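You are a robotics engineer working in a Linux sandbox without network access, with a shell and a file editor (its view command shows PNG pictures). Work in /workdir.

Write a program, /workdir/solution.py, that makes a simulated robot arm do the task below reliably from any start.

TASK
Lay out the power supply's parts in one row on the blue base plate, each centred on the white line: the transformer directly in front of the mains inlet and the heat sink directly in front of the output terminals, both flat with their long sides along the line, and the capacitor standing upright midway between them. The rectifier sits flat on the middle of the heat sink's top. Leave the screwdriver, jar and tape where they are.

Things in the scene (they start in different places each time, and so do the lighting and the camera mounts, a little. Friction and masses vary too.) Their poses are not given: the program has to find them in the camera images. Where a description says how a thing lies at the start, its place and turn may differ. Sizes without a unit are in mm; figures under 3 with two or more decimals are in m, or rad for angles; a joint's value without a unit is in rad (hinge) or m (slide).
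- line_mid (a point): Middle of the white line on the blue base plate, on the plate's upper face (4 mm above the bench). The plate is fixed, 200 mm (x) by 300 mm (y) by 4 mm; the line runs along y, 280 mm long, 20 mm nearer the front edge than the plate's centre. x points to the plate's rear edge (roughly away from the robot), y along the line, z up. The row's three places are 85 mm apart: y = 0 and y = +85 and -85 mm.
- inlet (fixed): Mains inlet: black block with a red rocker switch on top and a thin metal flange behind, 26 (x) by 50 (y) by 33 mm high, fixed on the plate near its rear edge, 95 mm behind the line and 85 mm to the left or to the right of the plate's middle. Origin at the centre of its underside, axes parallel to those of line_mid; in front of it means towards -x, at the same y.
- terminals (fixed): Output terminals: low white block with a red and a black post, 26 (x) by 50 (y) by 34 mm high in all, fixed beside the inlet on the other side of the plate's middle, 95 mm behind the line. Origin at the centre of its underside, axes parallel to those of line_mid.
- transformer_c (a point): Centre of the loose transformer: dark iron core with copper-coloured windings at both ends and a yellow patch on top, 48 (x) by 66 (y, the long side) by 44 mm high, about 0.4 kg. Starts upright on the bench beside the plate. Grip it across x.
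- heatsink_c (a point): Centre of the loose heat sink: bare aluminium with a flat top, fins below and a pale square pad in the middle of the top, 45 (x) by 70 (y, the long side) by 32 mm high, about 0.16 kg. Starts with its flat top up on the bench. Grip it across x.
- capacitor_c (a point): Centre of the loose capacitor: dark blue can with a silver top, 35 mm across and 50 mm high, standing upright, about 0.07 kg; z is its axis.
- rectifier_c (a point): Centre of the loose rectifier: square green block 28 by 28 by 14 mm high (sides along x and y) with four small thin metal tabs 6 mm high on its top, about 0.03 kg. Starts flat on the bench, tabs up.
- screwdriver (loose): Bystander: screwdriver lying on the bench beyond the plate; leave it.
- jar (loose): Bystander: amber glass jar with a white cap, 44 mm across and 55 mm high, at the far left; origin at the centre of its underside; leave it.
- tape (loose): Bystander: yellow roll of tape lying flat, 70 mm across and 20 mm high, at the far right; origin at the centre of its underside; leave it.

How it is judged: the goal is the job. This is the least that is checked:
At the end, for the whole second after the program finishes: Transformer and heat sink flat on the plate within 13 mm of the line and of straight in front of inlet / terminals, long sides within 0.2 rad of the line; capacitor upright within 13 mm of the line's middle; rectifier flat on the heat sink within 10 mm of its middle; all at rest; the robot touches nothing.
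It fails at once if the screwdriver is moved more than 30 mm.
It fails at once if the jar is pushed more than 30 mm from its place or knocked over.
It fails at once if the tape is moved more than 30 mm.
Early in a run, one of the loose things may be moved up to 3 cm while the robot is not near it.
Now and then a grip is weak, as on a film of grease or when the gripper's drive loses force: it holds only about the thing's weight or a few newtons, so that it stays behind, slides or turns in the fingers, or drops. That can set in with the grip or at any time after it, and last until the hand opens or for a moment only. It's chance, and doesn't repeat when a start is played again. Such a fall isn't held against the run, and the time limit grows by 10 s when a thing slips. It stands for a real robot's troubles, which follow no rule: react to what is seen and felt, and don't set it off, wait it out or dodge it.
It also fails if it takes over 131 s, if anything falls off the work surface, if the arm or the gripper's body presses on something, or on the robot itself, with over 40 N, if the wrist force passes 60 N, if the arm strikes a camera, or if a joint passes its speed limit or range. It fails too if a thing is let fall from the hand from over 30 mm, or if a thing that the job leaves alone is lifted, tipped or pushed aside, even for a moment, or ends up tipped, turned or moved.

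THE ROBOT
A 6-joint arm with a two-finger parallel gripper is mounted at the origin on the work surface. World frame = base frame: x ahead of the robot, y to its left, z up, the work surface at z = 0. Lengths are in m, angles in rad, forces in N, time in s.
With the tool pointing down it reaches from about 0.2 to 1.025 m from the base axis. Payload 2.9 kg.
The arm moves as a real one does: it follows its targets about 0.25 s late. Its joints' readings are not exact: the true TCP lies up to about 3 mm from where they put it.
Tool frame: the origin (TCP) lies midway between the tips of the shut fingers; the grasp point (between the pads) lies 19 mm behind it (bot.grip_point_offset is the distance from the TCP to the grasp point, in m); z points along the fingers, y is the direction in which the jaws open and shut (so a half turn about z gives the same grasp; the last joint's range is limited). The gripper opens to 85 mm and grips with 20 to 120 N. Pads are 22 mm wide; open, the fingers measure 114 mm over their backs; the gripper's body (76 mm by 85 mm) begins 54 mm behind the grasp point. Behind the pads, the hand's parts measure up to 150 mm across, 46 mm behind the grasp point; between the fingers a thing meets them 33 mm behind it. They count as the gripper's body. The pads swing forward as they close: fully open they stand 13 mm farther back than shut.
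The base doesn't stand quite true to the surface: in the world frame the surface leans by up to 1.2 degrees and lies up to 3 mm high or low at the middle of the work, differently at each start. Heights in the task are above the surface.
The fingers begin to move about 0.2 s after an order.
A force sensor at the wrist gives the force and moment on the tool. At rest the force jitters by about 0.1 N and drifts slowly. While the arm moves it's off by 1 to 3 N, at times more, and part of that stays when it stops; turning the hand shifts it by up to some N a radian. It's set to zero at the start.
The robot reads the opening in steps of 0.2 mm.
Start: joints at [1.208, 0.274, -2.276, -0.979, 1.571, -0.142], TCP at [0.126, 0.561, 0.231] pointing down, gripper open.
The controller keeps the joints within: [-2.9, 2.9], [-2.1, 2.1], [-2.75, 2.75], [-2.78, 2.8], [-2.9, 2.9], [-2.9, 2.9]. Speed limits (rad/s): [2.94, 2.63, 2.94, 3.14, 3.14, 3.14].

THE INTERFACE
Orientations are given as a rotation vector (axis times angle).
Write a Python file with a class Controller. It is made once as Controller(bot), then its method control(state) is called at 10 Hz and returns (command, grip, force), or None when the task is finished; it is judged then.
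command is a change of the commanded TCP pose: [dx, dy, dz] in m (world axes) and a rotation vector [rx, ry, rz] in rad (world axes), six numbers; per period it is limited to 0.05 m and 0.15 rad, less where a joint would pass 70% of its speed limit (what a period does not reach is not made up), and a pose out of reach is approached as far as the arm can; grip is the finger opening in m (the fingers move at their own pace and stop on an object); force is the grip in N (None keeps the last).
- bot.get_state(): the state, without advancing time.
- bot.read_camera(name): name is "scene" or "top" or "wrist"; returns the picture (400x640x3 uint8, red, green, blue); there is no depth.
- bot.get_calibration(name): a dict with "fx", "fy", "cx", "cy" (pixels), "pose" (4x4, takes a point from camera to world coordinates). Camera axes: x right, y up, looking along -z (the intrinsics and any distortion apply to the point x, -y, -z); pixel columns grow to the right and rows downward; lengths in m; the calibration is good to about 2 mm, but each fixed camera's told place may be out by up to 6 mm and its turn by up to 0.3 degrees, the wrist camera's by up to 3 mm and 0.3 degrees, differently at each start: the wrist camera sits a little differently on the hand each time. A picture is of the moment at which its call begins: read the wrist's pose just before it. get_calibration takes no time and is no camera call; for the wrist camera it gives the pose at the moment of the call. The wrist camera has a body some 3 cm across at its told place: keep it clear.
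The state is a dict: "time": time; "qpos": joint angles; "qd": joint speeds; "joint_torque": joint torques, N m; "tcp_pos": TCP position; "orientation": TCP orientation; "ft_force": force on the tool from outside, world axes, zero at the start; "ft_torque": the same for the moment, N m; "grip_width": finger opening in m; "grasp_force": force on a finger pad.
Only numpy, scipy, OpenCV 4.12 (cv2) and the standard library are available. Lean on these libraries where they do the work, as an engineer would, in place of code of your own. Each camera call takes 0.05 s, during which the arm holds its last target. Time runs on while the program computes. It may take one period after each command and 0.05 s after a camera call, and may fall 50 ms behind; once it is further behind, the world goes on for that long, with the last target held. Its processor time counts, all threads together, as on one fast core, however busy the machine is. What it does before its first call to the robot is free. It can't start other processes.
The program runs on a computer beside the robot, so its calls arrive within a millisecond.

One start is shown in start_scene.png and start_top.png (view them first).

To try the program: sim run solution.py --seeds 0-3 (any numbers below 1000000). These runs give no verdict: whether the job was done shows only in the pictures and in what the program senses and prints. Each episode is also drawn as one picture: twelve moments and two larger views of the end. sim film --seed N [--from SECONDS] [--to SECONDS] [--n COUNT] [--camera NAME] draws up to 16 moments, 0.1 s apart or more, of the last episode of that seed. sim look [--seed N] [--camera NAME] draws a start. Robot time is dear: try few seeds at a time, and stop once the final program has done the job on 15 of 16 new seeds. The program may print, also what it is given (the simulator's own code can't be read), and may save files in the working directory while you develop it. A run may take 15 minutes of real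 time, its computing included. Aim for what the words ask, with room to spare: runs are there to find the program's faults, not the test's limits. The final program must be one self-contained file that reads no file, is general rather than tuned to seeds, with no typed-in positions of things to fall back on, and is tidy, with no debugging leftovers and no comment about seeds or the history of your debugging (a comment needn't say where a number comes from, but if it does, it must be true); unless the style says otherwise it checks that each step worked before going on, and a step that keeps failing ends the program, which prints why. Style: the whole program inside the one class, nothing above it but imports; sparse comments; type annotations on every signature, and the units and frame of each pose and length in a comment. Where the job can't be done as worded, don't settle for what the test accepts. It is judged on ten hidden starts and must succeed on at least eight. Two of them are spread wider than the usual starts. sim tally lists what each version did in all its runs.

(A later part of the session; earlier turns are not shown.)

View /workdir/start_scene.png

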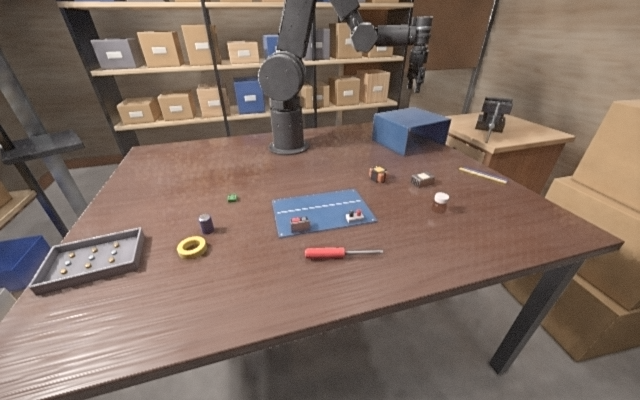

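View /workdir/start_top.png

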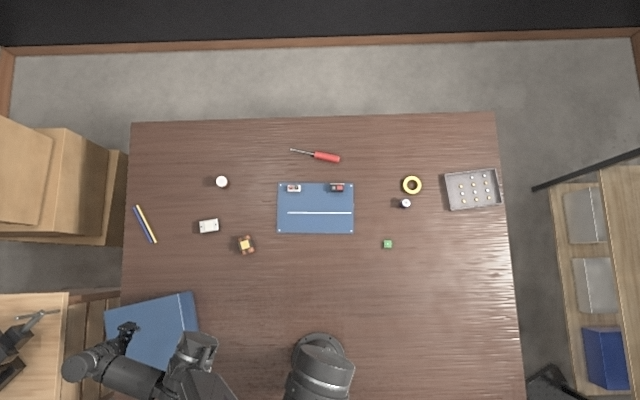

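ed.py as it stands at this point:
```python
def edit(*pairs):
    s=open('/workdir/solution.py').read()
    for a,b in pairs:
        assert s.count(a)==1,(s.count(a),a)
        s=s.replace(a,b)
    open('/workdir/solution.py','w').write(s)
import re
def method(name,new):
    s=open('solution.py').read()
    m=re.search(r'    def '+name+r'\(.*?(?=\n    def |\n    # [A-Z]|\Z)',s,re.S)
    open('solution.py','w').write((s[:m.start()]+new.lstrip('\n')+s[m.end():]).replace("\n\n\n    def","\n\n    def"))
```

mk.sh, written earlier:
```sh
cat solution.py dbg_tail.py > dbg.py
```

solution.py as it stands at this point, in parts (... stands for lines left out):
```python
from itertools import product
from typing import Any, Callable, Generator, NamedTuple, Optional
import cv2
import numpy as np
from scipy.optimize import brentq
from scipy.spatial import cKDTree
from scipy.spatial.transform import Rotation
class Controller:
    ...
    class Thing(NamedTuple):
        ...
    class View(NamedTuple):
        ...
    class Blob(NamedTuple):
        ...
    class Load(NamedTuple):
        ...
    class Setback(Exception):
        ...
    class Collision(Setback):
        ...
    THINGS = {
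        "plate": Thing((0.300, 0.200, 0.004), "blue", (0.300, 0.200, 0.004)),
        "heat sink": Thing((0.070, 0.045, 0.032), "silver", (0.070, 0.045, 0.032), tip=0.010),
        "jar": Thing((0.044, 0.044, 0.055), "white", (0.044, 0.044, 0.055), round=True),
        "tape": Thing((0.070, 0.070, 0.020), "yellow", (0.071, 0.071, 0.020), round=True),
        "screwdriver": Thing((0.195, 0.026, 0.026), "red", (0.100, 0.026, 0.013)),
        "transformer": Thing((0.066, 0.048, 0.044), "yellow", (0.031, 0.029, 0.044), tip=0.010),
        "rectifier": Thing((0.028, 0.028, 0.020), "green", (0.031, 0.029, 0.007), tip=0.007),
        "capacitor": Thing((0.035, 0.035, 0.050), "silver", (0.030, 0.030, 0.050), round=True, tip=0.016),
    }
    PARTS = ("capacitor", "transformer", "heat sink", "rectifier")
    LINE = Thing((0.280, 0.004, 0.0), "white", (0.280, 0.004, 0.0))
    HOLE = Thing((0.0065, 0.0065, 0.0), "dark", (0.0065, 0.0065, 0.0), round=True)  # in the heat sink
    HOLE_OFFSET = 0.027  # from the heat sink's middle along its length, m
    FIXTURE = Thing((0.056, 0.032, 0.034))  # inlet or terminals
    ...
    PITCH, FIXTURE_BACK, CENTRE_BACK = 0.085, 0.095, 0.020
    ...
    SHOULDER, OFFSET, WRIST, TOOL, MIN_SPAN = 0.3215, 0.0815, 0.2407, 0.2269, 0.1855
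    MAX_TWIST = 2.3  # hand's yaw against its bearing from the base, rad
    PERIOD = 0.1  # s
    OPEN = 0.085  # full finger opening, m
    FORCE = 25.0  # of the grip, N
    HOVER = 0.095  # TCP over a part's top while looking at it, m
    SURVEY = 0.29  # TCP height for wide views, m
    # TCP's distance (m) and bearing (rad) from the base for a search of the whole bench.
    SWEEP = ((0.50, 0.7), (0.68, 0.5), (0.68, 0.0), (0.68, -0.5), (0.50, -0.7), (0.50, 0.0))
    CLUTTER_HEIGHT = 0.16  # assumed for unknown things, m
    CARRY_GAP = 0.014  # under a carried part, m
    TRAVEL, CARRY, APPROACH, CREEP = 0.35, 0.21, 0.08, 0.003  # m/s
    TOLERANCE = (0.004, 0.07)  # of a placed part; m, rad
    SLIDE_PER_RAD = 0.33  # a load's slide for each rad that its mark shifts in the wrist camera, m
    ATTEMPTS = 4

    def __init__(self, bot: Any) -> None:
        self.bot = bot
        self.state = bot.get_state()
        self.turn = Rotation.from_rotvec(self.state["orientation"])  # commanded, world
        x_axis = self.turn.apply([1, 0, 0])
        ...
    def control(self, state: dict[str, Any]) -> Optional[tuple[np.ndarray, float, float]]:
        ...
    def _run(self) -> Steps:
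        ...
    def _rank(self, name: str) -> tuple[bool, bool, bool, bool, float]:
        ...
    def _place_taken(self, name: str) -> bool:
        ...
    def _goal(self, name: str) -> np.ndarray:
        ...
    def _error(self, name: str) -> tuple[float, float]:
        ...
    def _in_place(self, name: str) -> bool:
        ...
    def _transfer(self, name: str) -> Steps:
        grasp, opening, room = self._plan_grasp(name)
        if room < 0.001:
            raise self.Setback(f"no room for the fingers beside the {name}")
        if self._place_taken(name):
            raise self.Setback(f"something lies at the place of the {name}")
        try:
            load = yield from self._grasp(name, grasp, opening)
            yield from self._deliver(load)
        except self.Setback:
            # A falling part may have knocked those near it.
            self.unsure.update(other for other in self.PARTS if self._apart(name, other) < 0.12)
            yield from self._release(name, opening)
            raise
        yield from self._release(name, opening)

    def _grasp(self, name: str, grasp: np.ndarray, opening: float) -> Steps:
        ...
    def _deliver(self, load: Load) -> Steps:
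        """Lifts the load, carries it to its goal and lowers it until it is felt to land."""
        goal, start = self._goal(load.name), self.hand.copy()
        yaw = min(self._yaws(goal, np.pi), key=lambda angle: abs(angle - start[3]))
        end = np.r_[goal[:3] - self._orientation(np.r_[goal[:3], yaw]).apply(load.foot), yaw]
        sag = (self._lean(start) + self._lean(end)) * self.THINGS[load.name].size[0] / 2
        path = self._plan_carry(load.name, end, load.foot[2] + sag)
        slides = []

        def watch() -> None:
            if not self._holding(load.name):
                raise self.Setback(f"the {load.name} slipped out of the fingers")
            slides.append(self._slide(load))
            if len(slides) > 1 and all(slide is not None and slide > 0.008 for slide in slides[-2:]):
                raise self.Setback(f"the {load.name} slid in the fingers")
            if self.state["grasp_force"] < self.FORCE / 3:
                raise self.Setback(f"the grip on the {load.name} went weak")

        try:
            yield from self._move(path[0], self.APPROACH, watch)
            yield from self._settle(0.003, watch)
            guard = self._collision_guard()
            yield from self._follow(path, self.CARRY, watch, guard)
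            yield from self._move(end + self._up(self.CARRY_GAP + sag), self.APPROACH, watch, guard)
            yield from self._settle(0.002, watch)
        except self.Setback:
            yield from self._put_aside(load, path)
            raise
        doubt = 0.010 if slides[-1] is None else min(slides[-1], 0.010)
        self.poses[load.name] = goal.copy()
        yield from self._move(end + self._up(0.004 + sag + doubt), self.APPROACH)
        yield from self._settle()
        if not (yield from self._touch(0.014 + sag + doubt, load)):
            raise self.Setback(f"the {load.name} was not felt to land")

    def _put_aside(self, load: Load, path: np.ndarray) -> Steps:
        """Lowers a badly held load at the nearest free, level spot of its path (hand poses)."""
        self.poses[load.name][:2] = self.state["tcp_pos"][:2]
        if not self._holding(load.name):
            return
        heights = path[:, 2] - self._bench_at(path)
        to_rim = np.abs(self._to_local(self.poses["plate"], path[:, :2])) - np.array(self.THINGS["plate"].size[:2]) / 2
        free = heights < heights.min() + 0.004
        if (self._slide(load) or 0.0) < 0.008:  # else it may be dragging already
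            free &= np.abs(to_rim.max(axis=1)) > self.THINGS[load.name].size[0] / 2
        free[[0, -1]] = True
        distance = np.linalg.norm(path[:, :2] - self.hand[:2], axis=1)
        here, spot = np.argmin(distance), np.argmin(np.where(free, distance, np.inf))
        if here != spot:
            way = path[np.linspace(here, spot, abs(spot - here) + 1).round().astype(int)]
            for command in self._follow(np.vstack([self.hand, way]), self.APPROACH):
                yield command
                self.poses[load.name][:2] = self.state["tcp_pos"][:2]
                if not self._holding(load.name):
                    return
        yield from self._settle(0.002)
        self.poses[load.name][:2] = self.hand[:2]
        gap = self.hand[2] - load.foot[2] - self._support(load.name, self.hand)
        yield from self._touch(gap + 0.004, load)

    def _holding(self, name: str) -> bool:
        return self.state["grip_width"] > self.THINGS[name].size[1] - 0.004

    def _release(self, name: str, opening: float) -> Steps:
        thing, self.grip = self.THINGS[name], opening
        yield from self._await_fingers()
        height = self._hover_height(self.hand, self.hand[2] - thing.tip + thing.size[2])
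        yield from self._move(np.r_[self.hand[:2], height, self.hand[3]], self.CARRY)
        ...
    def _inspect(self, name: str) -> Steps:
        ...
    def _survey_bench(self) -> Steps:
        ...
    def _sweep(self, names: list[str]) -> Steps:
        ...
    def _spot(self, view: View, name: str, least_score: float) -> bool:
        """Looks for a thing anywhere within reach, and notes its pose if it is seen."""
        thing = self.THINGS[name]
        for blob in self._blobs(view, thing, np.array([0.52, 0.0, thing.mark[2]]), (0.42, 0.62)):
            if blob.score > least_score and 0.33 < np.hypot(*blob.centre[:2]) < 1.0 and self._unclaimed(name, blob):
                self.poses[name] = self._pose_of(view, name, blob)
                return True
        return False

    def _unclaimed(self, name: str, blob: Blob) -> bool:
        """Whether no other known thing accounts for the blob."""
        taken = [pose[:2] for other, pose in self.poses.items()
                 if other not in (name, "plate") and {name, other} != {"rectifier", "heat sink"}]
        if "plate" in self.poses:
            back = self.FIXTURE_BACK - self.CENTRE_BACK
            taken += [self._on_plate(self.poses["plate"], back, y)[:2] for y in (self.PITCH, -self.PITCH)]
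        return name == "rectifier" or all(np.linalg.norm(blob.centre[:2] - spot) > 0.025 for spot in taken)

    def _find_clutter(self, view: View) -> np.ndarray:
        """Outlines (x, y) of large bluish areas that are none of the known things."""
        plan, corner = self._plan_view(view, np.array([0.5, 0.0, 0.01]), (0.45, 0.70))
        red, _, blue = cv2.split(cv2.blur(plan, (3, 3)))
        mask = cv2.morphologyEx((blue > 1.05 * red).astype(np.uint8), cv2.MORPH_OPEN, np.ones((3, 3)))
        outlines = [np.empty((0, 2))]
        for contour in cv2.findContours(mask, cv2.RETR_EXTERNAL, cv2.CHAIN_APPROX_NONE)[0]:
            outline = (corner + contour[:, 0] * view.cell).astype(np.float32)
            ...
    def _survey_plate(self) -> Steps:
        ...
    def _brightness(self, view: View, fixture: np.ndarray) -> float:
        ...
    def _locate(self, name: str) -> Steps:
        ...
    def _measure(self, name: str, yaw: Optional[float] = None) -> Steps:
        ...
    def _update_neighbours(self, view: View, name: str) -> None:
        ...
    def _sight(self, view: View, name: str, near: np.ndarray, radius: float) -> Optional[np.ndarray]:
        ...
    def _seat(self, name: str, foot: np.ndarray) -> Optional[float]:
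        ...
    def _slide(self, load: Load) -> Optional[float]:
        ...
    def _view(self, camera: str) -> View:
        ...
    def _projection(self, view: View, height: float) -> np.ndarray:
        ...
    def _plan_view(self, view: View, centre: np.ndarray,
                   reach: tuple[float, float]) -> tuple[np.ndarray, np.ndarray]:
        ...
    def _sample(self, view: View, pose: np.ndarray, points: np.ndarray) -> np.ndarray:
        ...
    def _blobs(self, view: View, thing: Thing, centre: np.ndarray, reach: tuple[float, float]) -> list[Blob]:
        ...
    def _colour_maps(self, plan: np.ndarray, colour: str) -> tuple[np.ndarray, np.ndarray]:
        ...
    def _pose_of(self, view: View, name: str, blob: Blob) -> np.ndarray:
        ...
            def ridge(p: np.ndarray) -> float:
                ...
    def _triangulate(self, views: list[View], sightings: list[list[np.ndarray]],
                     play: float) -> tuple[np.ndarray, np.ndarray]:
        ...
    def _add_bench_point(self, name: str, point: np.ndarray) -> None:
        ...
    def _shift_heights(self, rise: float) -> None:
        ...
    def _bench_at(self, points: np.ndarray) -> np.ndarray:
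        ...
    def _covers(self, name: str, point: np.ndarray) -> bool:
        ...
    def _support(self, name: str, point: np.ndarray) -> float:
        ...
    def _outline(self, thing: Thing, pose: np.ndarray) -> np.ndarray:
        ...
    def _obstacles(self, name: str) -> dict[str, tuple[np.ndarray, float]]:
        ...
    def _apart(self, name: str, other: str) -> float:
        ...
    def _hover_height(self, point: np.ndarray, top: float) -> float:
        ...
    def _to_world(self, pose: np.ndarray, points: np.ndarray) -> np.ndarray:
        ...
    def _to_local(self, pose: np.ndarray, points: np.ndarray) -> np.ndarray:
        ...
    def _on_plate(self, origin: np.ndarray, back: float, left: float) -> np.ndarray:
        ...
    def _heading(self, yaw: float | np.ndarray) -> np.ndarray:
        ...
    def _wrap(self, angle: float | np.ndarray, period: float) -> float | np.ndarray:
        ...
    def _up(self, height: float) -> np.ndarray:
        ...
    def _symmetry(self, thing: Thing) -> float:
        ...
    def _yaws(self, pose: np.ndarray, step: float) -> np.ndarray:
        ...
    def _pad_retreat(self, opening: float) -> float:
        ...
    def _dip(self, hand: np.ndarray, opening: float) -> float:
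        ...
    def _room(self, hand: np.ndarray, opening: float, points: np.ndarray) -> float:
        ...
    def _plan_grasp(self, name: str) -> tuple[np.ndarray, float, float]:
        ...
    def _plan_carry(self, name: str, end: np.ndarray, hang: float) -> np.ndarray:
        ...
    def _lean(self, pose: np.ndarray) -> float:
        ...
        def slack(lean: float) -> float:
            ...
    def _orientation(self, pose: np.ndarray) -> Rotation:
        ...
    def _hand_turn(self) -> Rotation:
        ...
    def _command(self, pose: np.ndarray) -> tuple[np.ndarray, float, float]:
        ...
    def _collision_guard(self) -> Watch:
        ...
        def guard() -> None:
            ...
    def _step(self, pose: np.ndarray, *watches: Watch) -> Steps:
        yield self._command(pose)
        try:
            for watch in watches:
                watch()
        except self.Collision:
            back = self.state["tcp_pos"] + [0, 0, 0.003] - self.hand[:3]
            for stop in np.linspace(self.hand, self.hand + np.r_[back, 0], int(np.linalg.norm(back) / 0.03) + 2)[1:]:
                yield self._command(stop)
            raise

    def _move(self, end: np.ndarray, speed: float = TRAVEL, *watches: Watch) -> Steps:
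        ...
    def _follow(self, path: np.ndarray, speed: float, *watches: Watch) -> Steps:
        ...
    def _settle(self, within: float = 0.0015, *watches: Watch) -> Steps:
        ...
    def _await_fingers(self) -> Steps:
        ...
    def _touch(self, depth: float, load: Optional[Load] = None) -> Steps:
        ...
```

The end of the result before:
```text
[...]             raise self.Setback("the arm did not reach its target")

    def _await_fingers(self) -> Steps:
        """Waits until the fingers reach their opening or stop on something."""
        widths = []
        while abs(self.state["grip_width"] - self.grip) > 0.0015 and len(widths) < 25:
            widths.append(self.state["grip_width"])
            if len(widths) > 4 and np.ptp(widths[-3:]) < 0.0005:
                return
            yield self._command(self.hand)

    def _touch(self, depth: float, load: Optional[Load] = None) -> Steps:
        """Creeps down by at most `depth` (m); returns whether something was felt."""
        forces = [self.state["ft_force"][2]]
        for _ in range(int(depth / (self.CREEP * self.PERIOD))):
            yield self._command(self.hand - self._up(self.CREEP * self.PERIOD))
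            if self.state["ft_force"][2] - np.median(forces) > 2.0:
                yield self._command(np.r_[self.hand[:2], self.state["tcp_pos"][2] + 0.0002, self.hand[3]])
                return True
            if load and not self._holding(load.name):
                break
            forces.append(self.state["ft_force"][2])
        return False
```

```bash
cd /workdir; python3 - <<'E'
from ed import *
method('_put_aside','''
    def _put_aside(self, load: Load, path: np.ndarray) -> Steps:
        """Lowers a badly held load at the nearest free, level spot of its path (hand poses)."""
        self.poses[load.name][:2] = self.state["tcp_pos"][:2]
        if not self._holding(load.name):
            return
        slide = min(self._slide(load) or 0.0, 0.020)
        heights = path[:, 2] - self._bench_at(path)
        free = heights < heights.min() + 0.004
        if slide < self.MAX_SLIDE:  # else it may be dragging already
            on_plate = np.abs(self._to_local(self.poses["plate"], path[:, :2]))
            past_rim = np.max(on_plate - np.array(self.THINGS["plate"].size[:2]) / 2, axis=1)
            free &= np.abs(past_rim) > self.THINGS[load.name].size[0] / 2
        free[[0, -1]] = True
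        distance = np.linalg.norm(path[:, :2] - self.hand[:2], axis=1)
        here, spot = np.argmin(distance), np.argmin(np.where(free, distance, np.inf))
        if here != spot:
            way = path[np.linspace(here, spot, abs(spot - here) + 1).round().astype(int)]
            for command in self._follow(np.vstack([self.hand, way + self._up(slide)]), self.APPROACH):
                yield command
                self.poses[load.name][:2] = self.state["tcp_pos"][:2]
                if not self._holding(load.name):
                    return
        yield from self._settle(0.002)
        self.poses[load.name][:2] = self.hand[:2]
        gap = self.hand[2] - load.foot[2] - self._support(load.name, self.hand)
        yield from self._touch(gap + 0.004, load)
''')
method('_unclaimed','''
    def _unclaimed(self, name: str, blob: Blob) -> bool:
        """Whether no other known thing accounts for the blob."""
        if name == "rectifier":  # nothing else is green
            return True
        ignored = (name, "plate", "rectifier") if name == "heat sink" else (name, "plate")
        taken = [pose[:2] for other, pose in self.poses.items() if other not in ignored]
        if "plate" in self.poses:
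            back = self.FIXTURE_BACK - self.CENTRE_BACK
            taken += [self._on_plate(self.poses["plate"], back, y)[:2] for y in (self.PITCH, -self.PITCH)]
        return all(np.linalg.norm(blob.centre[:2] - spot) > 0.025 for spot in taken)
''')
edit(("slide > 0.008 for","slide > self.MAX_SLIDE for"),("    ATTEMPTS = 4","    MAX_SLIDE = 0.008  # m\n    ATTEMPTS = 4"),("if room < 0.001:","if room < 0.0:"),
('''            back = self.state["tcp_pos"] + [0, 0, 0.003] - self.hand[:3]
            for stop in np.linspace(self.hand, self.hand + np.r_[back, 0], int(np.linalg.norm(back) / 0.03) + 2)[1:]:
''','''            clear = np.r_[self.state["tcp_pos"], self.hand[3]] + self._up(0.003)
            for stop in np.linspace(self.hand, clear, int(np.linalg.norm(clear - self.hand) / 0.03) + 2)[1:]:
'''))
E
sh mk.sh; cat dbg.py - > inj.py <<'E'
Dbg=Controller
class Controller(Dbg):
    MIN_SPAN=0.208
    def _spot(s,v,n,l):
        if v.cell==.002 and n in('transformer','rectifier'): return False
        r=super()._spot(v,n,l)
        if v.cell<.002: s.P('sweep',n,r,s.last)
        return r
E
sim run inj.py --seeds 38-38; sed -n 268,500p solution.py
```

```text
seed 38: ran (95.77 s, 0.17 s of it while the program computed)
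  peaks (forces smoothed over 0.04 s; joint_speed as a share of its limit): {'wrist_N': 25.7, 'joint_speed': 0.37}
  printed:
    [1.9] sweep transformer False 0
    [1.9] sweep rectifier True 7.124413660389642
    [3.3] sweep transformer False 0
    [4.9] sweep transformer False 0
    [6.6] sweep transformer True 8.802304800855238
    [12.8] line 0.2796 [ 7.2 12.8] mount [0.2 1.9 0.7]
    [16.2] grasp capacitor [426.8 236.4  15.5  29.9] open 55 room 10.0 dz -0.1/-0.0 [11.3, 11.1]
    [28.9]   touch True 12.4 slide max -1.0 last -1.0 none 30/30 f 25 lean 0.0
    [34.4] grasp transformer [ 521.8 -384.1   16.9  -28.4] open 68 room 10.0 dz -2.4/-0.5 [10.5, 11.4]
    [40.4]   touch True -1.5 slide max 24.5 last 24.5 none 0/9 f 28 lean 0.0
    41.8 s: the transformer slid in the fingers
    [43.5] grasp transformer [ 522.6 -379.9   16.9  -29.2] open 68 room 10.0  [10.4, 11.3]
    [55.4]   touch True 5.5 slide max 0.1 last 0.1 none 0/35 f 27 lean 0.0
    [60.3] grasp heat sink [ 299.7 -297.7   15.8  -88.3] open 65 room 10.0 dz -2.4/-0.5 [6.2, 6.8]
    [71.0]   touch True 3.9 slide max 0.3 last 0.1 none 0/32 f 26 lean 0.0
    [76.0] grasp rectifier [555.2 195.9   8.9 -26.2] open 48 room 10.0  [9.2, 9.1]
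    [83.1]   touch True 12.6 slide max 0.0 last 0.0 none 0/1 f 6 lean 0.0
    [92.7]   touch True 2.7 slide max 1.3 last 0.1 none 0/35 f 26 lean 0.0
    The capacitor is seen 1.0 mm from its place.
    The transformer is seen 1.3 mm from its place.
    The heat sink is seen 0.7 mm from its place.
    The rectifier is seen 1.3 mm from its place.
    key 11632666
seed 38 drawn, picture: /workdir/pics/film_28_38.png
1 run
                    return
        yield from self._settle(0.002)
        self.poses[load.name][:2] = self.hand[:2]
        gap = self.hand[2] - load.foot[2] - self._support(load.name, self.hand)
        yield from self._touch(gap + 0.004, load)

    def _holding(self, name: str) -> bool:
        return self.state["grip_width"] > self.THINGS[name].size[1] - 0.004

    def _release(self, name: str, opening: float) -> Steps:
        thing, self.grip = self.THINGS[name], opening
        yield from self._await_fingers()
        height = self._hover_height(self.hand, self.hand[2] - thing.tip + thing.size[2])
        yield from self._move(np.r_[self.hand[:2], height, self.hand[3]], self.CARRY)
        self.grip = self.OPEN

    def _inspect(self, name: str) -> Steps:
        yield from self._settle(0.002)
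        pose = self._sight(self._view("wrist"), name, self.poses[name], 0.04)
        if pose is None:
            raise self.Setback(f"the {name} is not seen at its place")
        self.poses[name] = pose
        if not self._in_place(name):
            raise self.Setback(f"the {name} came to rest off its place")

    # Looking

    def _survey_bench(self) -> Steps:
        """Finds every thing roughly: in the top camera or, where glare hides it, from the wrist."""
        view = self._view("top")
        missing = [name for name in self.THINGS if not self._spot(view, name, 0.3)]
        self.clutter = self._find_clutter(view)
        missing = yield from self._sweep(missing)
        if set(missing) - {"jar", "tape", "screwdriver"}:
            raise self.Setback(f"not found: {', '.join(missing)}")

    def _sweep(self, names: list[str]) -> Steps:
        """Scans the bench with the wrist camera until the things are found; returns those that are not."""
        for radius, bearing in self.SWEEP:
            if not names:
                break
            yield from self._move(np.r_[radius * self._heading(bearing), self.SURVEY, bearing])
            yield from self._settle(0.005)
            view = self._view("wrist")._replace(cell=0.001)
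            names = [name for name in names if not self._spot(view, name, 2.0)]
        return names

    def _spot(self, view: View, name: str, least_score: float) -> bool:
        """Looks for a thing anywhere within reach, and notes its pose if it is seen."""
        thing = self.THINGS[name]
        for blob in self._blobs(view, thing, np.array([0.52, 0.0, thing.mark[2]]), (0.42, 0.62)):
            if blob.score > least_score and 0.33 < np.hypot(*blob.centre[:2]) < 1.0 and self._unclaimed(name, blob):
                self.poses[name] = self._pose_of(view, name, blob)
                return True
        return False

    def _unclaimed(self, name: str, blob: Blob) -> bool:
        """Whether no other known thing accounts for the blob."""
        if name == "rectifier":  # nothing else is green
            return True
        ignored = (name, "plate", "rectifier") if name == "heat sink" else (name, "plate")
        taken = [pose[:2] for other, pose in self.poses.items() if other not in ignored]
        if "plate" in self.poses:
            back = self.FIXTURE_BACK - self.CENTRE_BACK
            taken += [self._on_plate(self.poses["plate"], back, y)[:2] for y in (self.PITCH, -self.PITCH)]
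        return all(np.linalg.norm(blob.centre[:2] - spot) > 0.025 for spot in taken)

    def _find_clutter(self, view: View) -> np.ndarray:
        """Outlines (x, y) of large bluish areas that are none of the known things."""
        plan, corner = self._plan_view(view, np.array([0.5, 0.0, 0.01]), (0.45, 0.70))
        red, _, blue = cv2.split(cv2.blur(plan, (3, 3)))
        mask = cv2.morphologyEx((blue > 1.05 * red).astype(np.uint8), cv2.MORPH_OPEN, np.ones((3, 3)))
        outlines = [np.empty((0, 2))]
        for contour in cv2.findContours(mask, cv2.RETR_EXTERNAL, cv2.CHAIN_APPROX_NONE)[0]:
            outline = (corner + contour[:, 0] * view.cell).astype(np.float32)
            if cv2.contourArea(outline) > 0.002 and all(
                    cv2.pointPolygonTest(outline, tuple(pose[:2]), True) < -0.03
                    for pose in self.poses.values()):
                outlines.append(outline[::2])
        return np.vstack(outlines)

    def _survey_plate(self) -> Steps:
        """Triangulates the line's ends; turning the hand reveals the camera's mounting error."""
        thickness = self.THINGS["plate"].size[2]
        guess = self._on_plate(self.poses["plate"], -self.CENTRE_BACK, 0.0) + self._up(thickness)
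        # TCP from the line's middle (x, y; m, plate frame) and its yaw from the line (rad).
        stations = [(0.03, 0.03, -0.1), (0.04, 0.10, -1.5), (0.04, -0.08, -1.5),
                    (0.10, 0.03, -0.5), (0.12, -0.05, -1.1), (0.0, 0.0, -0.8)]
        views, sightings = [], []
        for x, y, yaw in stations:
            station = self._on_plate(guess, x, y)
            yield from self._move(np.r_[station[:2], self.SURVEY, station[3] + yaw])
            yield from self._settle(0.003)
            view = self._view("wrist")
            for blob in self._blobs(view, self.LINE, guess[:3], (0.12, 0.18))[:1]:
                along = np.r_[self._heading(blob.yaw % np.pi), 0.0] * blob.length / 2
                views.append(view)
                sightings.append([blob.centre + along, blob.centre - along])
            if len(views) == 3:
                break
        else:
            raise self.Setback("the wrist camera does not show the white line")
        (left, right), self.mount = self._triangulate(views, sightings, 0.003)
        if abs(np.linalg.norm(left - right) - self.LINE.size[0]) > 0.01:
            raise self.Setback("the white line's measured length is wrong")
        self._add_bench_point("left end", left - [0, 0, thickness])
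        self._add_bench_point("right end", right - [0, 0, thickness])
        line = np.r_[(left + right) / 2, np.arctan2(*(left - right)[1::-1])]

        shift = (line - guess)[:2]  # the top camera's error
        self.clutter += shift
        for pose in self.poses.values():
            pose[:2] += shift
            pose[2] = self._bench_at(pose)
        fixtures = [self._on_plate(line, self.FIXTURE_BACK, y) for y in (self.PITCH, -self.PITCH)]
        for side, pose in zip(("left", "right"), fixtures):
            self.fixed[side] = self._outline(self.FIXTURE, pose), thickness + self.FIXTURE.size[2]
        contrast = np.median([self._brightness(v, fixtures[1]) - self._brightness(v, fixtures[0]) for v in views])
        if abs(contrast) < 15:
            raise self.Setback("the inlet cannot be told from the terminals")
        inlet = np.sign(contrast) * self.PITCH
        for name, y in (("transformer", inlet), ("capacitor", 0.0), ("heat sink", -inlet)):
            self.goals[name] = self._on_plate(line, 0.0, y)

    def _brightness(self, view: View, fixture: np.ndarray) -> float:
        """Median grey level along a fixture's front edge, clear of its switch or posts."""
        edge = np.array(list(product(np.linspace(-0.022, 0.022, 15), (0.009, 0.011))))
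        return float(np.median(self._sample(view, fixture + self._up(0.015), edge)[:, 1]))

    def _locate(self, name: str) -> Steps:
        """Measures a part from close by, widening the search if it is not where expected."""
        self.grip = self.OPEN
        if (yield from self._measure(name)):
            return
        yaw = np.arctan2(self.hand[1], self.hand[0])
        yield from self._move(np.r_[self.hand[:2], self.SURVEY, yaw])
        yield from self._settle(0.003)
        pose = self._sight(self._view("wrist"), name, self.poses[name], 0.18)
        if pose is not None:
            self.poses[name] = pose
            if (yield from self._measure(name, yaw)):
                return
        if (yield from self._sweep([name])) or not (yield from self._measure(name)):
            raise self.Setback(f"the {name} is not found standing upright")

    def _measure(self, name: str, yaw: Optional[float] = None) -> Steps:
        """Looks with the camera, then with the TCP, over a part; returns whether it was seen."""
        thing = self.THINGS[name]
        yaw = self._plan_grasp(name)[0][3] if yaw is None else yaw
        views, sightings = [], []
        self.beside.clear()
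        for offset in ((-0.055, 0.030), (0.0, 0.0)):  # TCP from the part; m, along and across the yaw
            pose = self.poses[name]
            height = self._hover_height(pose, self._support(name, pose) + thing.size[2])
            spot = self._to_world(np.r_[pose[:3], yaw], np.array(offset))
            yield from self._move(np.r_[spot, height, yaw])
            yield from self._settle(0.003)
            view = self._view("wrist")
            pose = self._sight(view, name, pose, 0.06)
            if pose is not None:
                self.poses[name] = pose
                views.append(view)
                sightings.append([pose[:3] + [0, 0, thing.mark[2]]])
            self._update_neighbours(view, name)
        if not views or np.linalg.norm(sightings[0][0] - sightings[-1][0]) > 0.008:
            return False
        if len(views) == 2:
            top = self._triangulate(views, sightings, 1e-6)[0][0]
            rise = top[2] - thing.mark[2] - self._support(name, top)
            if name != "rectifier" and abs(rise) < 0.016 and name not in self.bench_points:
                self._add_bench_point(name, np.r_[top[:2], self._bench_at(top) + rise])
        # The first view is the steeper one, so its ray depends least on the height.
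        pose, ray = self.poses[name], sightings[0][0] - views[0].eye
        pose[2] = self._support(name, pose)
        pose[:2] = (views[0].eye + ray * (pose[2] + thing.mark[2] - views[0].eye[2]) / ray[2])[:2]
        self.unsure.discard(name)
        return True

    def _update_neighbours(self, view: View, name: str) -> None:
        for other, old in self.poses.items():
            near = self._apart(name, other) < 0.13 + self.THINGS[other].size[0] / 2
            if near and other not in (name, "plate") and not self._covers("plate", old):
                new = self._sight(view, other, old, 0.055)
                if new is not None:
                    self.poses[other] = new
                    self.beside.add(other)

    def _sight(self, view: View, name: str, near: np.ndarray, radius: float) -> Optional[np.ndarray]:
        """Pose of a thing resting within about `radius` (m) of `near` (x, y), or None."""
        thing = self.THINGS[name]
        reach = radius + thing.mark[0] * 0.75
        level = self._support(name, near)
        for _ in range(2):
            blobs = self._blobs(view, thing, np.r_[near[:2], level + thing.mark[2]], (reach, reach))
            blobs = [blob for blob in blobs if self._unclaimed(name, blob)]
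            assumed, level = level, self._support(name, blobs[0].centre) if blobs else self._bench_at(near)
            if abs(level - assumed) < 0.002:
                break
        return self._pose_of(view, name, blobs[0]) if blobs and blobs[0].score > 1.5 else None

    def _seat(self, name: str, foot: np.ndarray) -> Optional[float]:
        """Elevation (rad, wrist camera frame) of the mark of a part gripped at `foot` (m, tool frame)."""
        thing, tcp, turn = self.THINGS[name], self.bot.get_state()["tcp_pos"], self._hand_turn()
        view = self._view("wrist")
        expected = foot - [0, 0, thing.mark[2]]
        if name == "heat sink":  # the fingers hide its outline
            thing, expected = self.HOLE, expected + [self.HOLE_OFFSET, 0, 0]
        elif name == "rectifier":  # from here its side shows too
            thing = thing._replace(mark=(0.036, 0.030, 0.0))
        reach = thing.mark[0] + 0.012
        for sunk in (0.0, 0.014):
            blobs = self._blobs(view, thing, tcp + turn.apply(expected + [0, 0, sunk]), (reach, reach))
            if blobs and blobs[0].score > 0.6:
                ray = (blobs[0].centre - view.eye) @ view.turn
                return float(np.arctan2(ray[1], -ray[2]))
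        return None

    def _slide(self, load: Load) -> Optional[float]:
        """At most how far (m) the load has slid down the pads; None if that cannot be seen."""
        seat = self._seat(load.name, load.foot)
        if seat is None or load.seat is None:
            return None
        return abs(seat - load.seat) * self.SLIDE_PER_RAD

    # Image work

    def _view(self, camera: str) -> View:
        told = self.bot.get_calibration(camera)
        image = self.bot.read_camera(camera)
        pose = np.array(told["pose"])
        lens = np.array([told[key] for key in ("fx", "fy", "cx", "cy")])
        if camera == "wrist":
            return self.View(image, lens, pose[:3, :3], pose[:3, 3] + pose[:3, :3] @ self.mount, 0.0005)
```

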